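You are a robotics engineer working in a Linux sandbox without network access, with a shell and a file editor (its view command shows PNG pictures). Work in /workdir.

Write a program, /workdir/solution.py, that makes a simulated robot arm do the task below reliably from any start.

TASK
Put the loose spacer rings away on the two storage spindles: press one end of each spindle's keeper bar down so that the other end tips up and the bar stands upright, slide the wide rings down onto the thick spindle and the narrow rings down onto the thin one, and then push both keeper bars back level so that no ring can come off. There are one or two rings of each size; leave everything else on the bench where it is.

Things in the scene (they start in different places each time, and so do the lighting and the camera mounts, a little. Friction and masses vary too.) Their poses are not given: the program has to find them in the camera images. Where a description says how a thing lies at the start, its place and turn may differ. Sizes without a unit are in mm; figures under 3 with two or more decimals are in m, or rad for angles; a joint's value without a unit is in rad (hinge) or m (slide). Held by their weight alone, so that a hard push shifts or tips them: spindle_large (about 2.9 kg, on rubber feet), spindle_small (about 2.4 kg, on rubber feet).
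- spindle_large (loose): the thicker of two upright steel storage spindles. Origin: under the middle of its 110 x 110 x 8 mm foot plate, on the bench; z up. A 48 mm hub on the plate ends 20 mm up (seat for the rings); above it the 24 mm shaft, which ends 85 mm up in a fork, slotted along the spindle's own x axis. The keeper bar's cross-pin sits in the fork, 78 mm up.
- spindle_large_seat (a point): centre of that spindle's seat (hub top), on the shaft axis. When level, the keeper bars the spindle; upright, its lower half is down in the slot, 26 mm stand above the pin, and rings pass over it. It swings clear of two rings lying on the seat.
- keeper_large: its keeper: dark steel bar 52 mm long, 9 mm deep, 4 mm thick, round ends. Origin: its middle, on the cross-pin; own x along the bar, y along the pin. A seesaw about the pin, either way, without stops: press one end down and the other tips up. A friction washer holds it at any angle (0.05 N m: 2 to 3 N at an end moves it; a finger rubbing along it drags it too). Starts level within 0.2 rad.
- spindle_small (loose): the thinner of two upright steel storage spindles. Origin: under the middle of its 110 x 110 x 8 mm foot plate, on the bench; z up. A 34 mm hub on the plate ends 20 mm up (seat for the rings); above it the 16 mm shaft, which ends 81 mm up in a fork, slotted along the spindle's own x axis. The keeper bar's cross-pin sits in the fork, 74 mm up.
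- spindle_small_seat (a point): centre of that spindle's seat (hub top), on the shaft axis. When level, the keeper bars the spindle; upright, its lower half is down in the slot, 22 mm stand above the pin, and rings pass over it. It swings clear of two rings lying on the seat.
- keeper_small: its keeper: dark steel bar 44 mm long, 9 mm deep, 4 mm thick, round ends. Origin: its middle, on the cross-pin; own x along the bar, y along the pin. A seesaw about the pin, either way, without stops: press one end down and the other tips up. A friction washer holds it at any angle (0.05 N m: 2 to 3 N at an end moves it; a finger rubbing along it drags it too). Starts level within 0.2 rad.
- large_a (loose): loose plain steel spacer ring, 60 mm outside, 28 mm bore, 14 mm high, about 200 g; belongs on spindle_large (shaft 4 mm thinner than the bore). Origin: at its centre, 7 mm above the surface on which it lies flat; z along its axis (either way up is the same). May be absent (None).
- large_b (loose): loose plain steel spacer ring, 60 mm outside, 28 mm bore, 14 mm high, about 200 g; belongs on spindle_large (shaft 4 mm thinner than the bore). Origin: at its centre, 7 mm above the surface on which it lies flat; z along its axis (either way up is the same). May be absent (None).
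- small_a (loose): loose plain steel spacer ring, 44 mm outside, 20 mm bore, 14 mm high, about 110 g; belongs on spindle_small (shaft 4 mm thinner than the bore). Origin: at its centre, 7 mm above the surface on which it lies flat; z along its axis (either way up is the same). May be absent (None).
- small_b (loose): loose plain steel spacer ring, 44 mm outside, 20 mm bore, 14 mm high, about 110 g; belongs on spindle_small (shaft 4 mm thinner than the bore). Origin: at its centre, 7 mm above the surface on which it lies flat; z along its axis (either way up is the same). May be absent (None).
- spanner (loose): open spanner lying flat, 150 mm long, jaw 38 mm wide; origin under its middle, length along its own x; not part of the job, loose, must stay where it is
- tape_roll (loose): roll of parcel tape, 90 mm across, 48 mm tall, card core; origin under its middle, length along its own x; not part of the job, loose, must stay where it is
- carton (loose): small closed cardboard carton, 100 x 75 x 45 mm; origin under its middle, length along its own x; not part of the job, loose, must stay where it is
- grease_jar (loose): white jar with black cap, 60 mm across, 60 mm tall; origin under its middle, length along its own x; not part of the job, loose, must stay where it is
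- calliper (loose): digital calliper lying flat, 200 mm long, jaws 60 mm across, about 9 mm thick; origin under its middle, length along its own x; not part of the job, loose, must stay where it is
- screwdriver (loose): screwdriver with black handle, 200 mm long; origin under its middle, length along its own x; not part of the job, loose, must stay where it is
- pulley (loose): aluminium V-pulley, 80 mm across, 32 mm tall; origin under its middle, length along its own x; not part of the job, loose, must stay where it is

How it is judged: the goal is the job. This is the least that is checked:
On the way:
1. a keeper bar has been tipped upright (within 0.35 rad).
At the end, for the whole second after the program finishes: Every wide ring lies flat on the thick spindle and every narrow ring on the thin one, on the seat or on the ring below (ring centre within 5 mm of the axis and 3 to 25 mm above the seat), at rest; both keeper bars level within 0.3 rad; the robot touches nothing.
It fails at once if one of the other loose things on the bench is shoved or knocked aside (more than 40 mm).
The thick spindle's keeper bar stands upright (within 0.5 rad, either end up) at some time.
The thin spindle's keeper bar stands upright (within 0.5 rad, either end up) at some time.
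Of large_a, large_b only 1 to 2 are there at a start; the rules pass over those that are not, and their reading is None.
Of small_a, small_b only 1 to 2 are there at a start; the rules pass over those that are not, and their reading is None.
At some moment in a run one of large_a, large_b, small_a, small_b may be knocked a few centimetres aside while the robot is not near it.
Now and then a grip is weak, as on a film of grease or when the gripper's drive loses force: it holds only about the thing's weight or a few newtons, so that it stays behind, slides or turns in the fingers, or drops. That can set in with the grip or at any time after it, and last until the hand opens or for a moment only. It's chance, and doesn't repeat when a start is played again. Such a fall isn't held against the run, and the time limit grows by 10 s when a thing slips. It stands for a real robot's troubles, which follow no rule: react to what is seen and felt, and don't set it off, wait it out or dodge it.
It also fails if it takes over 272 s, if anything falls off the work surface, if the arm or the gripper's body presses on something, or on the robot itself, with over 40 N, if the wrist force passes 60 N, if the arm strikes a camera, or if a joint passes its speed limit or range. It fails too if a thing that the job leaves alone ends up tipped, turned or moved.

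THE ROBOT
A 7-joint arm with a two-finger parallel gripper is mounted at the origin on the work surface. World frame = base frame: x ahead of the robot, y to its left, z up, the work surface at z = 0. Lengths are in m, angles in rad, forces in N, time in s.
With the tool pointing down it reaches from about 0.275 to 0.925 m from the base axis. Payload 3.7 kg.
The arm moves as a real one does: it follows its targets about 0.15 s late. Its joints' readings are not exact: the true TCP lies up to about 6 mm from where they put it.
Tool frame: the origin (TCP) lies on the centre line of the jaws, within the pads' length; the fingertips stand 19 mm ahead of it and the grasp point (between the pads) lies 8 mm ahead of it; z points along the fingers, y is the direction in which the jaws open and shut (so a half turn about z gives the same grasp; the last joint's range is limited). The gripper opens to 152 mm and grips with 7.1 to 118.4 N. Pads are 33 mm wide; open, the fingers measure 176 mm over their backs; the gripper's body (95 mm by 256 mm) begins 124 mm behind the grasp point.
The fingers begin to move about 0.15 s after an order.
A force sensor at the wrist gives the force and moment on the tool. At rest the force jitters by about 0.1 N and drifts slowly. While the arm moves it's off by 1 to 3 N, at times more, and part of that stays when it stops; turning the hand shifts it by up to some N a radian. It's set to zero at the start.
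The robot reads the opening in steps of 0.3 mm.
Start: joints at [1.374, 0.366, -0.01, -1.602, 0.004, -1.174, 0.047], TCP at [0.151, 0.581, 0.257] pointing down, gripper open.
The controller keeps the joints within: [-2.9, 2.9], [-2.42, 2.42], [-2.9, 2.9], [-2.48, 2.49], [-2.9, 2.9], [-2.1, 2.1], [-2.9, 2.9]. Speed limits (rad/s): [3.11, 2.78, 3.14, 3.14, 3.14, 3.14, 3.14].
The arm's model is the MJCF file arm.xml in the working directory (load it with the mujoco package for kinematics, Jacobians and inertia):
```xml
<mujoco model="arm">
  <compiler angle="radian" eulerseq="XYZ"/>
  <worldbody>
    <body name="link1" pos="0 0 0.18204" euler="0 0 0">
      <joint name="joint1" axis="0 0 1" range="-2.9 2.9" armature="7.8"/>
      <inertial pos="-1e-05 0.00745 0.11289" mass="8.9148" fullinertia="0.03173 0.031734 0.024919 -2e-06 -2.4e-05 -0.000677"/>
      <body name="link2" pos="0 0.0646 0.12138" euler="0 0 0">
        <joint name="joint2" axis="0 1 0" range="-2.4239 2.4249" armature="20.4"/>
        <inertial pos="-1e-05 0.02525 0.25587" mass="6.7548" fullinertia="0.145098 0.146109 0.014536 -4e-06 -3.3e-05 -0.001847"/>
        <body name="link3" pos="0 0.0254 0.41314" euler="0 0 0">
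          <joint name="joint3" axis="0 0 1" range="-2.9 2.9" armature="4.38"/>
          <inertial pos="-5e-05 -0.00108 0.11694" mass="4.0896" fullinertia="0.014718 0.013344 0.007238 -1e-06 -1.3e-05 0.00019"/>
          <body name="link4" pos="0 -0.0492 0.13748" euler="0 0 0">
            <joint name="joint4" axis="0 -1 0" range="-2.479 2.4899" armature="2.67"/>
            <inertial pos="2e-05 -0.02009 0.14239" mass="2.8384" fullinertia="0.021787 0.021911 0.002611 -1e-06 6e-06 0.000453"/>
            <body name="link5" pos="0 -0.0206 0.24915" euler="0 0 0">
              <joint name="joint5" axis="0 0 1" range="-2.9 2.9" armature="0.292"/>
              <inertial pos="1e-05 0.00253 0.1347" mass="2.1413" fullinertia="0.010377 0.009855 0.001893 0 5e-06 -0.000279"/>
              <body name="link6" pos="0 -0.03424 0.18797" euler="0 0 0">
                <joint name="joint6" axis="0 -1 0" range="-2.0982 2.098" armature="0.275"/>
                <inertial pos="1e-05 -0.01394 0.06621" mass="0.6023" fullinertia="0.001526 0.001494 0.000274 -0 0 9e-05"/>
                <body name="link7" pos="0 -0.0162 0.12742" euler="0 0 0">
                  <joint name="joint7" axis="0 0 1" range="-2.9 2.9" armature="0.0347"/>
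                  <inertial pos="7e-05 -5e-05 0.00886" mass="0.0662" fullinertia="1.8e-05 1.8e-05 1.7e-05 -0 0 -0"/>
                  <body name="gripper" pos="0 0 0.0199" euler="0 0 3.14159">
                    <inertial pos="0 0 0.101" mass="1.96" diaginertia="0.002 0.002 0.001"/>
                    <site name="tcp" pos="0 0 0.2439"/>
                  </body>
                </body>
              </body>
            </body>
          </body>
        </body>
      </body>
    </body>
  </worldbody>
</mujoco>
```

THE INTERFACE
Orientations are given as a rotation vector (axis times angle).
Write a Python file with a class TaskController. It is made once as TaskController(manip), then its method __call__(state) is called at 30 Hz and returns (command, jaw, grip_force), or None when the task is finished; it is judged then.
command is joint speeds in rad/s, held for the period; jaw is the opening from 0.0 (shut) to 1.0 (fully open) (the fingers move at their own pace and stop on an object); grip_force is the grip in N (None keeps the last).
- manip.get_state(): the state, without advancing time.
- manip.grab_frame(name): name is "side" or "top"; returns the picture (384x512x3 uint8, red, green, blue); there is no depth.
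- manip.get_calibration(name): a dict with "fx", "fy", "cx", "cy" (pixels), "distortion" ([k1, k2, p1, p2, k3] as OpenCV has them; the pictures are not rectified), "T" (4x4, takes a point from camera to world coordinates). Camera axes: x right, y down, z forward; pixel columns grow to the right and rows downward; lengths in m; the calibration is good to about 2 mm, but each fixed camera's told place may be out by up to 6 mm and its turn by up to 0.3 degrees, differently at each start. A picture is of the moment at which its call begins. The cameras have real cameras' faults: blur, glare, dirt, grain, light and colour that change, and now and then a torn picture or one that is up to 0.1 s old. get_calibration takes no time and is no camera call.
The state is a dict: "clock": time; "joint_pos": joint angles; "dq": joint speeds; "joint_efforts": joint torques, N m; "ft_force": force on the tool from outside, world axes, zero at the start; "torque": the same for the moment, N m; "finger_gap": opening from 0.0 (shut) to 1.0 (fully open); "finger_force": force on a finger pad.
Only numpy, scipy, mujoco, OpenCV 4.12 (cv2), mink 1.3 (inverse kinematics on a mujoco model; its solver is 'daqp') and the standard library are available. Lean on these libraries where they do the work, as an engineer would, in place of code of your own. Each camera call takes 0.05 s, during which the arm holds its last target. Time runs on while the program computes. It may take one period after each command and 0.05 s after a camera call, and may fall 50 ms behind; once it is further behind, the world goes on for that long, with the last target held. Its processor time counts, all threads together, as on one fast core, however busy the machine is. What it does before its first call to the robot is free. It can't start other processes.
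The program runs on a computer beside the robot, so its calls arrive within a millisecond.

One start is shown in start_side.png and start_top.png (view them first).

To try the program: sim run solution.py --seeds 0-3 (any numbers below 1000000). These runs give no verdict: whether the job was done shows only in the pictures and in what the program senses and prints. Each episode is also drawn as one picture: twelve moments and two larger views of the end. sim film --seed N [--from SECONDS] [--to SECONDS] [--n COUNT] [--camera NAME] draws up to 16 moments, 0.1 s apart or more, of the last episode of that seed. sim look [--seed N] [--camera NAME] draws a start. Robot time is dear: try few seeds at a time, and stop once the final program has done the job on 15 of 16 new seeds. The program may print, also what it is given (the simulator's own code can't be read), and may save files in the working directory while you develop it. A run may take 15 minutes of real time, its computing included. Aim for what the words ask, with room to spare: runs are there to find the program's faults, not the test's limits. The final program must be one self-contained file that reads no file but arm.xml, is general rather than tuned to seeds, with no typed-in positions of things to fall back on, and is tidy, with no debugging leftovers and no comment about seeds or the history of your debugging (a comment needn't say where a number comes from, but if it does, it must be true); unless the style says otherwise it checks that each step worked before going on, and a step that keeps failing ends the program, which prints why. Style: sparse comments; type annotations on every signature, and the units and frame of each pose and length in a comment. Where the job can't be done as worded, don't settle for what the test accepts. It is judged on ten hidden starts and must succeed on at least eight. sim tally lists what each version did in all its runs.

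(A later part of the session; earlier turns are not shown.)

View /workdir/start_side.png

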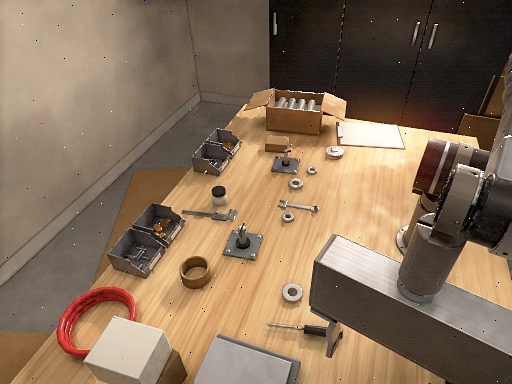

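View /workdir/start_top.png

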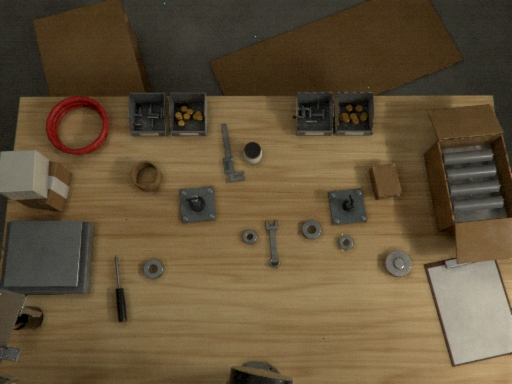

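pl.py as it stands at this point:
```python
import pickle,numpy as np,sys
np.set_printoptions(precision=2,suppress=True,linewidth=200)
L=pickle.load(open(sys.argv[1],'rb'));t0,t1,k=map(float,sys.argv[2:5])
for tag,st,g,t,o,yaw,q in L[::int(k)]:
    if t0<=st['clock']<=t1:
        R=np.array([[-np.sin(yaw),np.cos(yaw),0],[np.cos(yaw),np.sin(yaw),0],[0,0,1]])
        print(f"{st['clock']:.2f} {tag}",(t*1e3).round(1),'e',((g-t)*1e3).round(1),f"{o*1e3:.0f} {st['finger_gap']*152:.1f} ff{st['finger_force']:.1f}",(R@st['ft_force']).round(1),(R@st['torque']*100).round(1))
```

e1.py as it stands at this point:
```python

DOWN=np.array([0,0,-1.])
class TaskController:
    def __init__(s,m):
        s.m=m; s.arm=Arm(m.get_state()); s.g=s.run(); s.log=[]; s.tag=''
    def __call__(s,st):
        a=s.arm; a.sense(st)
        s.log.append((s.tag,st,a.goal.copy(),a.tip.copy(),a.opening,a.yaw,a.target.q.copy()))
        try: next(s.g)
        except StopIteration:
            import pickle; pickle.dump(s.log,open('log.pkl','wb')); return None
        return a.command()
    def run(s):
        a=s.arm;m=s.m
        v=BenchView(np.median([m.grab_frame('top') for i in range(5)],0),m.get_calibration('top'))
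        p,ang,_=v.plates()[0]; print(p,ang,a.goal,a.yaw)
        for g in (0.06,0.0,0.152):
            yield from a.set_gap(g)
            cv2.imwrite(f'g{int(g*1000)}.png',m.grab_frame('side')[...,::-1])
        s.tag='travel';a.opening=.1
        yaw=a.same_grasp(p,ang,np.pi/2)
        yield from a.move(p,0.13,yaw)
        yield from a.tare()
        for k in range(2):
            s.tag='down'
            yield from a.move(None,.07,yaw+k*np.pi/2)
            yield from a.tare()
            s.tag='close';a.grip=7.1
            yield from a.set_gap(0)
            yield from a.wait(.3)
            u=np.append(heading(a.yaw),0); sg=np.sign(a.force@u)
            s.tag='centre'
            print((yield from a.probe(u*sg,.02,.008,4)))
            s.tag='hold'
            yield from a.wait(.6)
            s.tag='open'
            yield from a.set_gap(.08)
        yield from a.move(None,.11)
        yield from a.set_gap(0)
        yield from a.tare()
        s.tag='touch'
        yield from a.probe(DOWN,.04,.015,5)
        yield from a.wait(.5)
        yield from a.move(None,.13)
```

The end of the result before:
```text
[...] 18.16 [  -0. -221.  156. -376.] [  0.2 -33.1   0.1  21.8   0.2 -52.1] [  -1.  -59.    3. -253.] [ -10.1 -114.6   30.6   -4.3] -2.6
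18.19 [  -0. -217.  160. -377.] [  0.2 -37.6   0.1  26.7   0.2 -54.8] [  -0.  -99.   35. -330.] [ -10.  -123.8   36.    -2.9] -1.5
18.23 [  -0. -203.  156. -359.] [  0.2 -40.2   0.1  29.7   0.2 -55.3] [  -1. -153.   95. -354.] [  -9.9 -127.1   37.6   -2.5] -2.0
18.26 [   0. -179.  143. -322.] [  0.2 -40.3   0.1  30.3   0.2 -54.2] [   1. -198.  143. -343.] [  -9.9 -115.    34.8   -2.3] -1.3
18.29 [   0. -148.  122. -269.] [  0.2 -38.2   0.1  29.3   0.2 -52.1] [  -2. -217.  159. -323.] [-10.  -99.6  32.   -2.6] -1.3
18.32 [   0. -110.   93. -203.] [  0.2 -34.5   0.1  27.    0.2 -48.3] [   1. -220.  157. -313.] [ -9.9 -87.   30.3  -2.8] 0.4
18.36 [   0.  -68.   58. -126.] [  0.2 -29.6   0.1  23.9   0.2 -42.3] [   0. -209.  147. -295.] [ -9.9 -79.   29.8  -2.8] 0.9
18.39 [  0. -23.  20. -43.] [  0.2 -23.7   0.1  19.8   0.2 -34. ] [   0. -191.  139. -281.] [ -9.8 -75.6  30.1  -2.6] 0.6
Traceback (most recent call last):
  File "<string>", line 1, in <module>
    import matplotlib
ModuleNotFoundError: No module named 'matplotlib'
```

```bash
cd /workdir; python - <<'E'
s=open('e1.py').read()
s=s[:s.index("        for g in (0.06")]+'''
        a.opening=.07;a.grip=7.1
        yaw=a.same_grasp(p,ang+np.pi/2)
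        yield from a.move(p,0.13,yaw)
        u=heading(yaw)
        for z,off in ((.058,.006),(.058,-.012),(.058,None),(.064,None),(.068,None),(.072,None),(.076,None)):
            s.tag=f'mv'
            if off is None: xy=np.mean(faces,0)
            else: xy=p+off*u
            if off==.006: faces=[]
            if off is None and z==.058: yield from a.move(xy+.012*u,None)
            yield from a.move(xy,z)
            yield from a.tare()
            s.tag=f'z{z}';f=None
            for i in range(100):
                a.opening-=.03*DT; yield
                if f is None and np.linalg.norm(a.force)>1.5: f=a.tip[:2]-np.sign(a.force[:2]@u)*-u*a.gap/2;n=i
                if f is not None and i>n+15: break
            if off is not None: faces.append(f)
            print(z,f,a.gap)
            s.tag='open'
            yield from a.set_gap(.07 if off==.006 else .035)
        yield from a.move(None,.13)
'''
open('e2.py','w').write(s)
E
cat p1.py p2.py e2.py > exp.py; sim run exp.py --seeds 1; python pl.py log.pkl 0 100 1 | awk '/ z0/{ if ($0 ~ /ff0.0/) {p2=p1;p1=$0;n=0} else {if(n==0){print "";print p2;print p1}; if(n<6||n%4==0)print; n++} }'
```

```text
seed 1: ran (27.67 s, 0.18 s of it while the program computed)
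  peaks (forces smoothed over 0.04 s; joint_speed as a share of its limit): {'wrist_N': 15.83, 'joint_speed': 0.24}
  printed:
    [0.48979617 0.24022069] 1.2816468966984191 [0.1510178  0.58015709 0.23775722] -0.2546958071236313
    0.058 [0.51644443 0.23247051] 0.04285865687303253
    0.058 [0.51365261 0.23103697] 0.05344422875131165
    0.058 None 0.04285865687303253
    0.064 None 0.04285865687303253
    0.068 None 0.04285865687303253
    0.072 None 0.03537130115424974
    0.076 [0.5323214  0.22586045] 0.03227308499475341
seed 1 drawn, picture: /workdir/pics/film_14_1.png
1 run

4.13 z0.058 [495.5 238.7  58.2] e [-0.  -0.1 -0.2] 40 45.4 ff0.0 [ 0.6 -0.2 -0.4] [ 2.  -0.   0.9]
4.17 z0.058 [495.6 238.7  58.2] e [-0.  -0.1 -0.2] 39 44.4 ff0.0 [ 0.6 -0.3 -0.4] [ 1.5 -0.2  0.9]
4.20 z0.058 [495.7 238.7  58.3] e [-0.1 -0.1 -0.3] 38 43.4 ff1.5 [ 0.1  2.5 -0.7] [-74.6  -7.    2.7]
4.23 z0.058 [495.8 238.7  58.3] e [-0.2 -0.2 -0.3] 37 42.9 ff7.2 [-1.5  2.1 -0.4] [-59.9 -47.6   0.1]
4.27 z0.058 [495.8 238.7  58.3] e [-0.2 -0.2 -0.3] 36 42.9 ff7.1 [-1.2  1.9 -0.3] [-54.4 -41.6   0.7]
4.30 z0.058 [495.8 238.7  58.3] e [-0.2 -0.2 -0.3] 35 42.9 ff7.1 [-1.2  1.8 -0.4] [-56.7 -45.    0.9]
4.33 z0.058 [495.8 238.7  58.3] e [-0.2 -0.2 -0.3] 34 42.9 ff7.1 [-1.1  1.9 -0.3] [-57.  -44.2   1.1]
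4.37 z0.058 [495.8 238.7  58.3] e [-0.2 -0.2 -0.3] 33 42.9 ff7.1 [-1.2  1.9 -0.3] [-55.7 -44.1   1. ]
4.47 z0.058 [495.8 238.7  58.3] e [-0.2 -0.2 -0.3] 30 42.9 ff7.1 [-1.1  1.8 -0.4] [-56.  -44.8   1.3]
4.60 z0.058 [495.8 238.7  58.3] e [-0.2 -0.2 -0.3] 26 42.9 ff7.1 [-1.2  1.9 -0.5] [-55.9 -44.4   0.7]
4.73 z0.058 [495.8 238.7  58.3] e [-0.2 -0.2 -0.3] 22 42.9 ff7.1 [-1.2  1.8 -0.4] [-56.4 -44.    0.6]
5.93 z0.058 [480.3 240.8  57.1] e [-2.   2.8  0.9] 66 70.2 ff4.7 [-6.4  9.3 -1.2] [-245.2 -168.5  -19.9]
6.07 z0.058 [480.7 241.1  57.1] e [-2.4  2.5  0.9] 62 67.4 ff5.6 [-4.8 11.5 -1.6] [-290.1 -122.8  -13.9]
6.20 z0.058 [481.2 241.4  57.2] e [-2.9  2.2  0.8] 58 63.5 ff5.7 [-2.9 11.1 -2. ] [-298.4  -83.9   -7.6]
6.33 z0.058 [481.4 241.6  57.2] e [-3.1  2.1  0.8] 54 59.6 ff5.8 [-2.  11.2 -2.3] [-303.5  -59.5   -4.2]
6.47 z0.058 [481.6 241.7  57.2] e [-3.3  2.   0.8] 50 55.5 ff5.9 [-1.5 11.7 -2.1] [-309.3  -44.8   -2.7]
8.10 z0.058 [517.3 230.8  58. ] e [-2.3  0.9  0. ] 33 42.9 ff7.1 [ 2.1 -2.  15.6] [61.9 51.3  0.7]
8.23 z0.058 [517.3 230.8  58. ] e [-2.3  0.9  0. ] 29 42.9 ff7.1 [ 2.3 -2.  15.5] [61.5 51.8  0.6]
8.37 z0.058 [517.3 230.8  58. ] e [-2.3  0.9  0. ] 25 42.9 ff7.1 [ 2.1 -2.1 15.7] [61.4 52.1  0.9]
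8.50 z0.058 [517.3 230.8  58. ] e [-2.3  0.9  0. ] 21 42.9 ff7.1 [ 2.3 -1.9 15.6] [62.  52.2  0.8]
8.63 z0.058 [517.3 230.8  58. ] e [-2.3  0.9  0. ] 17 42.9 ff7.1 [ 2.2 -2.1 15.7] [61.9 52.2  0.7]
8.77 z0.058 [517.3 230.8  58. ] e [-2.3  1.   0. ] 13 42.9 ff7.1 [ 2.1 -1.9 15.7] [62.4 52.   0.6]
8.90 z0.058 [517.3 230.8  58. ] e [-2.3  0.9  0. ] 9 42.9 ff7.1 [ 2.2 -2.  15.7] [62.3 52.5  1.1]
9.03 z0.058 [517.3 230.8  58. ] e [-2.3  0.9  0. ] 5 42.9 ff7.1 [ 2.1 -1.9 15.6] [61.5 51.5  1. ]
9.17 z0.058 [517.3 230.8  58. ] e [-2.3  0.9  0. ] 1 42.9 ff7.1 [ 2.1 -2.1 15.6] [61.9 52.   0.8]
9.30 z0.058 [517.3 230.8  58. ] e [-2.3  1.   0. ] -3 42.9 ff7.1 [ 2.2 -2.  15.7] [61.9 52.1  1.6]
9.43 z0.058 [517.3 230.8  58. ] e [-2.3  0.9  0. ] -7 42.9 ff7.1 [ 2.3 -2.  15.6] [61.5 52.1  0.6]
9.57 z0.058 [517.3 230.8  58. ] e [-2.3  0.9  0. ] -11 42.9 ff7.1 [ 2.1 -2.  15.7] [62.2 52.   0.7]
9.70 z0.058 [517.3 230.8  58. ] e [-2.3  0.9  0. ] -15 42.9 ff7.1 [ 2.2 -2.1 15.7] [62.2 51.5  1.2]
9.83 z0.058 [517.3 230.8  58. ] e [-2.3  0.9  0. ] -19 42.9 ff7.1 [ 2.2 -2.  15.6] [62.  52.1  1.2]
9.97 z0.058 [517.3 230.8  58. ] e [-2.3  0.9  0. ] -23 42.9 ff7.1 [ 2.2 -2.1 15.6] [61.6 51.8  0.9]
10.10 z0.058 [517.3 230.8  58. ] e [-2.3  1.   0. ] -27 42.9 ff7.1 [ 2.2 -2.2 15.5] [61.5 52.2  0.9]
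10.23 z0.058 [517.3 230.8  58. ] e [-2.3  0.9  0. ] -31 42.9 ff7.1 [ 2.1 -2.1 15.7] [61.2 52.1  1.2]
10.37 z0.058 [517.3 230.8  58. ] e [-2.3  1.   0. ] -35 42.9 ff7.1 [ 2.2 -2.1 15.5] [62.1 52.5  1.1]
10.50 z0.058 [517.3 230.8  58. ] e [-2.3  0.9  0. ] -39 42.9 ff7.1 [ 2.1 -2.1 15.7] [61.8 52.2  0.8]
10.63 z0.058 [517.3 230.8  58. ] e [-2.3  0.9  0. ] -43 42.9 ff7.1 [ 2.2 -2.  15.6] [62.  52.   0.3]
10.77 z0.058 [517.3 230.8  58. ] e [-2.3  1.   0. ] -47 42.9 ff7.1 [ 2.1 -1.9 15.6] [61.9 52.2  0.5]
10.90 z0.058 [517.3 230.8  58. ] e [-2.3  1.   0. ] -51 42.9 ff7.1 [ 2.2 -2.  15.7] [60.7 52.3  0.7]
11.03 z0.058 [517.3 230.8  58. ] e [-2.3  0.9  0. ] -55 42.9 ff7.1 [ 2.3 -2.  15.7] [61.3 51.8  0.7]
11.17 z0.058 [517.3 230.8  58. ] e [-2.3  0.9  0. ] -59 42.9 ff7.1 [ 2.1 -1.8 15.6] [61.9 52.3  0.9]
11.30 z0.058 [517.3 230.8  58. ] e [-2.3  0.9  0. ] -63 42.9 ff7.1 [ 2.2 -2.  15.6] [61.6 51.9  0.7]
12.43 z0.064 [516.4 231.1  63.6] e [-1.4  0.6  0.4] 33 42.9 ff7.1 [ -1.5   5.4 -12.6] [-138.3  -34.4   -4.4]
12.57 z0.064 [516.4 231.2  63.6] e [-1.3  0.6  0.4] 29 42.9 ff7.1 [ -1.3   5.4 -12.5] [-138.4  -35.1   -4.4]
12.70 z0.064 [516.4 231.2  63.6] e [-1.3  0.6  0.4] 25 42.9 ff7.1 [ -1.3   5.3 -12.4] [-139.   -35.4   -4.5]
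12.83 z0.064 [516.4 231.2  63.6] e [-1.3  0.6  0.4] 21 42.9 ff7.1 [ -1.3   5.3 -12.5] [-138.5  -34.8   -4.6]
12.97 z0.064 [516.4 231.2  63.6] e [-1.3  0.6  0.4] 17 42.9 ff7.1 [ -1.2   5.3 -12.5] [-138.8  -35.6   -4.6]
13.10 z0.064 [516.4 231.2  63.6] e [-1.3  0.6  0.4] 13 42.9 ff7.1 [ -1.3   5.4 -12.4] [-139.1  -35.5   -4.5]
13.23 z0.064 [516.4 231.2  63.6] e [-1.3  0.6  0.4] 9 42.9 ff7.1 [ -1.3   5.3 -12.4] [-139.2  -35.4   -4.4]
13.37 z0.064 [516.4 231.2  63.6] e [-1.3  0.6  0.4] 5 42.9 ff7.1 [ -1.2   5.4 -12.4] [-138.7  -35.    -4.3]
13.50 z0.064 [516.4 231.2  63.6] e [-1.3  0.6  0.4] 1 42.9 ff7.1 [ -1.3   5.3 -12.4] [-139.3  -35.8   -5.3]
13.63 z0.064 [516.4 231.2  63.6] e [-1.3  0.6  0.4] -3 42.9 ff7.1 [ -1.4   5.3 -12.5] [-138.9  -35.2   -4.8]
13.77 z0.064 [516.4 231.2  63.6] e [-1.3  0.6  0.4] -7 42.9 ff7.1 [ -1.2   5.3 -12.5] [-138.8  -35.6   -4.5]
13.90 z0.064 [516.4 231.2  63.6] e [-1.3  0.6  0.4] -11 42.9 ff7.1 [ -1.2   5.3 -12.5] [-138.8  -35.6   -4.7]
14.03 z0.064 [516.4 231.2  63.6] e [-1.3  0.6  0.4] -15 42.9 ff7.1 [ -1.1   5.3 -12.6] [-138.5  -35.9   -5. ]
14.17 z0.064 [516.4 231.2  63.6] e [-1.3  0.6  0.4] -19 42.9 ff7.1 [ -1.3   5.4 -12.5] [-138.8  -36.    -4.8]
14.30 z0.064 [516.4 231.2  63.6] e [-1.3  0.6  0.4] -23 42.9 ff7.1 [ -1.3   5.4 -12.5] [-138.2  -35.6   -4.4]
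14.43 z0.064 [516.4 231.2  63.6] e [-1.3  0.6  0.4] -27 42.9 ff7.1 [ -1.3   5.3 -12.6] [-138.8  -35.9   -4.1]
14.57 z0.064 [516.4 231.2  63.6] e [-1.3  0.6  0.4] -31 42.9 ff7.1 [ -1.4   5.2 -12.5] [-138.5  -36.    -4.6]
14.70 z0.064 [516.4 231.2  63.6] e [-1.3  0.6  0.4] -35 42.9 ff7.1 [ -1.2   5.5 -12.5] [-138.5  -36.1   -4.3]
14.83 z0.064 [516.4 231.2  63.6] e [-1.3  0.6  0.4] -39 42.9 ff7.1 [ -1.3   5.3 -12.5] [-138.4  -35.5   -4.9]
14.97 z0.064 [516.4 231.2  63.6] e [-1.3  0.6  0.4] -43 42.9 ff7.1 [ -1.2   5.3 -12.5] [-138.4  -35.4   -4.1]
15.10 z0.064 [516.4 231.2  63.6] e [-1.3  0.6  0.4] -47 42.9 ff7.1 [ -1.4   5.4 -12.5] [-138.5  -35.9   -4.6]
15.23 z0.064 [516.4 231.2  63.6] e [-1.3  0.6  0.4] -51 42.9 ff7.1 [ -1.2   5.3 -12.3] [-139.1  -36.1   -3.8]
15.37 z0.064 [516.4 231.2  63.6] e [-1.3  0.6  0.4] -55 42.9 ff7.1 [ -1.3   5.4 -12.4] [-138.8  -35.7   -4.8]
15.50 z0.064 [516.4 231.2  63.6] e [-1.3  0.6  0.4] -59 42.9 ff7.1 [ -1.3   5.4 -12.6] [-138.8  -35.4   -4.6]
15.63 z0.064 [516.4 231.2  63.6] e [-1.3  0.6  0.4] -63 42.9 ff7.1 [ -1.3   5.4 -12.6] [-138.1  -35.6   -4. ]
16.77 z0.068 [516.2 231.   67.2] e [-1.1  0.7  0.8] 33 42.9 ff7.1 [ 1.6  9.  -6.6] [-244.3   43.7    4.7]
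16.90 z0.068 [516.2 231.   67.2] e [-1.1  0.7  0.8] 29 42.9 ff7.1 [ 1.8  9.1 -6.6] [-243.6   43.6    5.1]
17.03 z0.068 [516.2 231.   67.2] e [-1.1  0.7  0.8] 25 42.9 ff7.1 [ 1.6  9.2 -6.6] [-244.6   44.1    4.3]
17.17 z0.068 [516.2 231.   67.2] e [-1.1  0.7  0.8] 21 42.9 ff7.1 [ 1.5  9.  -6.6] [-244.4   43.7    4.4]
17.30 z0.068 [516.2 231.   67.2] e [-1.1  0.7  0.8] 17 42.9 ff7.1 [ 1.8  8.9 -6.7] [-244.5   43.8    5.7]
17.43 z0.068 [516.2 231.   67.2] e [-1.1  0.7  0.8] 13 42.9 ff7.1 [ 1.7  9.  -6.6] [-244.1   43.9    4.3]
17.57 z0.068 [516.2 231.   67.2] e [-1.1  0.7  0.8] 9 42.9 ff7.1 [ 1.7  9.1 -6.6] [-244.4   43.3    4.8]
17.70 z0.068 [516.2 231.   67.2] e [-1.1  0.7  0.8] 5 42.9 ff7.1 [ 1.8  9.1 -6.7] [-244.9   43.5    4.4]
17.83 z0.068 [516.2 231.   67.2] e [-1.1  0.7  0.8] 1 42.9 ff7.1 [ 1.8  9.  -6.6] [-244.3   43.5    5.2]
17.97 z0.068 [516.2 231.   67.2] e [-1.1  0.7  0.8] -3 42.9 ff7.1 [ 1.8  9.1 -6.6] [-244.3   43.9    4.8]
18.10 z0.068 [516.2 231.   67.2] e [-1.1  0.7  0.8] -7 42.9 ff7.1 [ 1.8  9.1 -6.6] [-245.    43.4    5.3]
18.23 z0.068 [516.2 231.   67.2] e [-1.1  0.7  0.8] -11 42.9 ff7.1 [ 1.7  9.  -6.6] [-244.9   43.1    4.8]
18.37 z0.068 [516.2 231.   67.2] e [-1.1  0.7  0.8] -15 42.9 ff7.1 [ 1.7  9.1 -6.4] [-244.6   43.6    5. ]
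18.50 z0.068 [516.2 231.   67.2] e [-1.1  0.7  0.8] -19 42.9 ff7.1 [ 1.7  9.  -6.5] [-244.3   43.3    5.1]
18.63 z0.068 [516.2 231.   67.2] e [-1.1  0.7  0.8] -23 42.9 ff7.1 [ 1.9  9.1 -6.6] [-244.9   44.2    5.5]
18.77 z0.068 [516.2 231.   67.2] e [-1.1  0.7  0.8] -27 42.9 ff7.1 [ 1.9  9.1 -6.5] [-244.7   43.4    5.2]
18.90 z0.068 [516.2 231.   67.2] e [-1.1  0.7  0.8] -31 42.9 ff7.1 [ 1.7  9.1 -6.5] [-244.4   43.8    4.8]
19.03 z0.068 [516.2 231.   67.2] e [-1.1  0.7  0.8] -35 42.9 ff7.1 [ 1.6  9.  -6.5] [-244.4   43.6    5.1]
19.17 z0.068 [516.2 231.   67.2] e [-1.1  0.7  0.8] -39 42.9 ff7.1 [ 1.6  9.  -6.6] [-244.5   43.9    4.8]
19.30 z0.068 [516.2 231.   67.2] e [-1.1  0.7  0.8] -43 42.9 ff7.1 [ 1.7  9.  -6.6] [-244.6   43.1    5.1]
19.43 z0.068 [516.2 231.   67.2] e [-1.1  0.7  0.8] -47 42.9 ff7.1 [ 1.7  9.  -6.5] [-244.7   43.5    5. ]
19.57 z0.068 [516.2 231.   67.2] e [-1.1  0.7  0.8] -51 42.9 ff7.1 [ 1.7  9.  -6.5] [-244.8   43.2    5.2]
19.70 z0.068 [516.2 231.   67.2] e [-1.1  0.7  0.8] -55 42.9 ff7.1 [ 1.6  9.1 -6.5] [-244.3   43.4    4.4]
19.83 z0.068 [516.2 231.   67.2] e [-1.1  0.7  0.8] -59 42.9 ff7.1 [ 1.7  9.  -6.7] [-244.9   44.1    4.7]
19.97 z0.068 [516.2 231.   67.2] e [-1.1  0.7  0.8] -63 42.9 ff7.1 [ 1.8  9.  -6.6] [-244.9   43.2    4.8]
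21.10 z0.072 [516.4 231.   71.4] e [-1.4  0.8  0.6] 33 35.4 ff7.1 [ 0.7 14.2  1.1] [-391.7   19.7    2.8]
21.23 z0.072 [516.4 231.   71.4] e [-1.4  0.8  0.6] 29 35.4 ff7.1 [ 0.8 14.2  1.1] [-392.2   19.4    2.7]
21.37 z0.072 [516.4 231.   71.4] e [-1.4  0.8  0.6] 25 35.4 ff7.1 [ 0.8 14.3  1.1] [-392.1   19.7    2.4]
21.50 z0.072 [516.4 231.   71.4] e [-1.4  0.8  0.6] 21 35.4 ff7.1 [ 0.7 14.1  1.3] [-391.8   20.3    3.1]
21.63 z0.072 [516.4 231.   71.4] e [-1.4  0.8  0.6] 17 35.4 ff7.1 [ 0.7 14.3  1.3] [-392.5   20.     2.5]
21.77 z0.072 [516.4 231.   71.4] e [-1.4  0.8  0.6] 13 35.4 ff7.1 [ 0.8 14.2  1.2] [-392.    19.5    3.3]
21.90 z0.072 [516.4 231.   71.4] e [-1.4  0.8  0.6] 9 35.4 ff7.1 [ 0.9 14.3  1.3] [-391.7   19.8    3.1]
22.03 z0.072 [516.4 231.   71.4] e [-1.4  0.8  0.6] 5 35.4 ff7.1 [ 0.8 14.2  1.1] [-392.4   19.6    2.1]
22.17 z0.072 [516.4 231.   71.4] e [-1.4  0.8  0.6] 1 35.4 ff7.1 [ 0.8 14.3  1.3] [-392.    19.7    3. ]
22.30 z0.072 [516.4 231.   71.4] e [-1.4  0.8  0.6] -3 35.4 ff7.1 [ 0.8 14.2  1.2] [-392.8   19.5    2.8]
22.43 z0.072 [516.4 231.   71.4] e [-1.4  0.8  0.6] -7 35.4 ff7.1 [ 0.7 14.3  1.2] [-392.6   19.3    2.7]
22.57 z0.072 [516.4 231.   71.4] e [-1.4  0.8  0.6] -11 35.4 ff7.1 [ 0.8 14.2  1.2] [-392.5   19.3    2.1]
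22.70 z0.072 [516.4 231.   71.4] e [-1.4  0.8  0.6] -15 35.4 ff7.1 [ 0.6 14.2  1.2] [-392.4   20.     2.5]
22.83 z0.072 [516.4 231.   71.4] e [-1.4  0.8  0.6] -19 35.4 ff7.1 [ 0.7 14.3  1.2] [-392.5   19.5    2.4]
22.97 z0.072 [516.4 231.   71.4] e [-1.4  0.8  0.6] -23 35.4 ff7.1 [ 0.8 14.2  1.2] [-392.1   19.6    3.2]
23.10 z0.072 [516.4 231.   71.4] e [-1.4  0.8  0.6] -27 35.4 ff7.1 [ 0.7 14.2  1.3] [-392.5   20.2    2.8]
23.23 z0.072 [516.4 231.   71.4] e [-1.4  0.8  0.6] -31 35.4 ff7.1 [ 0.7 14.3  1.3] [-392.7   19.4    2.4]
23.37 z0.072 [516.4 231.   71.4] e [-1.4  0.8  0.6] -35 35.4 ff7.1 [ 0.7 14.3  1.3] [-392.6   19.8    2.9]
23.50 z0.072 [516.4 231.   71.4] e [-1.4  0.8  0.6] -39 35.4 ff7.1 [ 0.7 14.1  1.3] [-392.5   19.8    3.1]
23.63 z0.072 [516.4 231.   71.4] e [-1.4  0.8  0.6] -43 35.4 ff7.1 [ 0.7 14.2  1.2] [-391.7   20.2    2.7]
23.77 z0.072 [516.4 231.   71.4] e [-1.4  0.8  0.6] -47 35.4 ff7.1 [ 0.8 14.3  1.3] [-392.7   21.     2.9]
23.90 z0.072 [516.4 231.   71.4] e [-1.4  0.8  0.6] -51 35.4 ff7.1 [ 0.7 14.3  1.3] [-392.4   19.8    2.9]
24.03 z0.072 [516.4 231.   71.4] e [-1.4  0.8  0.6] -55 35.4 ff7.1 [ 0.8 14.4  1.3] [-392.9   19.8    2.4]
24.17 z0.072 [516.4 231.   71.4] e [-1.4  0.8  0.6] -59 35.4 ff7.1 [ 0.8 14.2  1.2] [-392.4   19.7    3. ]
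24.30 z0.072 [516.4 231.   71.4] e [-1.4  0.8  0.6] -63 35.4 ff7.1 [ 0.8 14.3  1.4] [-392.1   19.7    2.5]
25.07 z0.076 [515.6 230.8  75.1] e [-0.5  0.9  0.9] 33 35.1 ff3.3 [5.1 6.8 0.3] [-184.4  139.3   11. ]
25.20 z0.076 [515.8 230.8  75.2] e [-0.8  0.9  0.8] 29 34.1 ff5.1 [ 4.2 10.5  2. ] [-285.6  109.9    8.7]
25.33 z0.076 [516.5 231.   75.5] e [-1.4  0.8  0.5] 25 32.3 ff7.1 [-0.4 14.3  4.1] [-398.   -20.5   -0.2]
25.47 z0.076 [516.5 231.   75.5] e [-1.4  0.8  0.5] 21 32.3 ff7.1 [-0.5 14.1  4. ] [-397.6  -21.1   -0. ]
25.60 z0.076 [516.5 231.   75.5] e [-1.4  0.8  0.5] 17 32.3 ff7.1 [-0.3 14.2  4.1] [-397.9  -21.4   -0.1]
```

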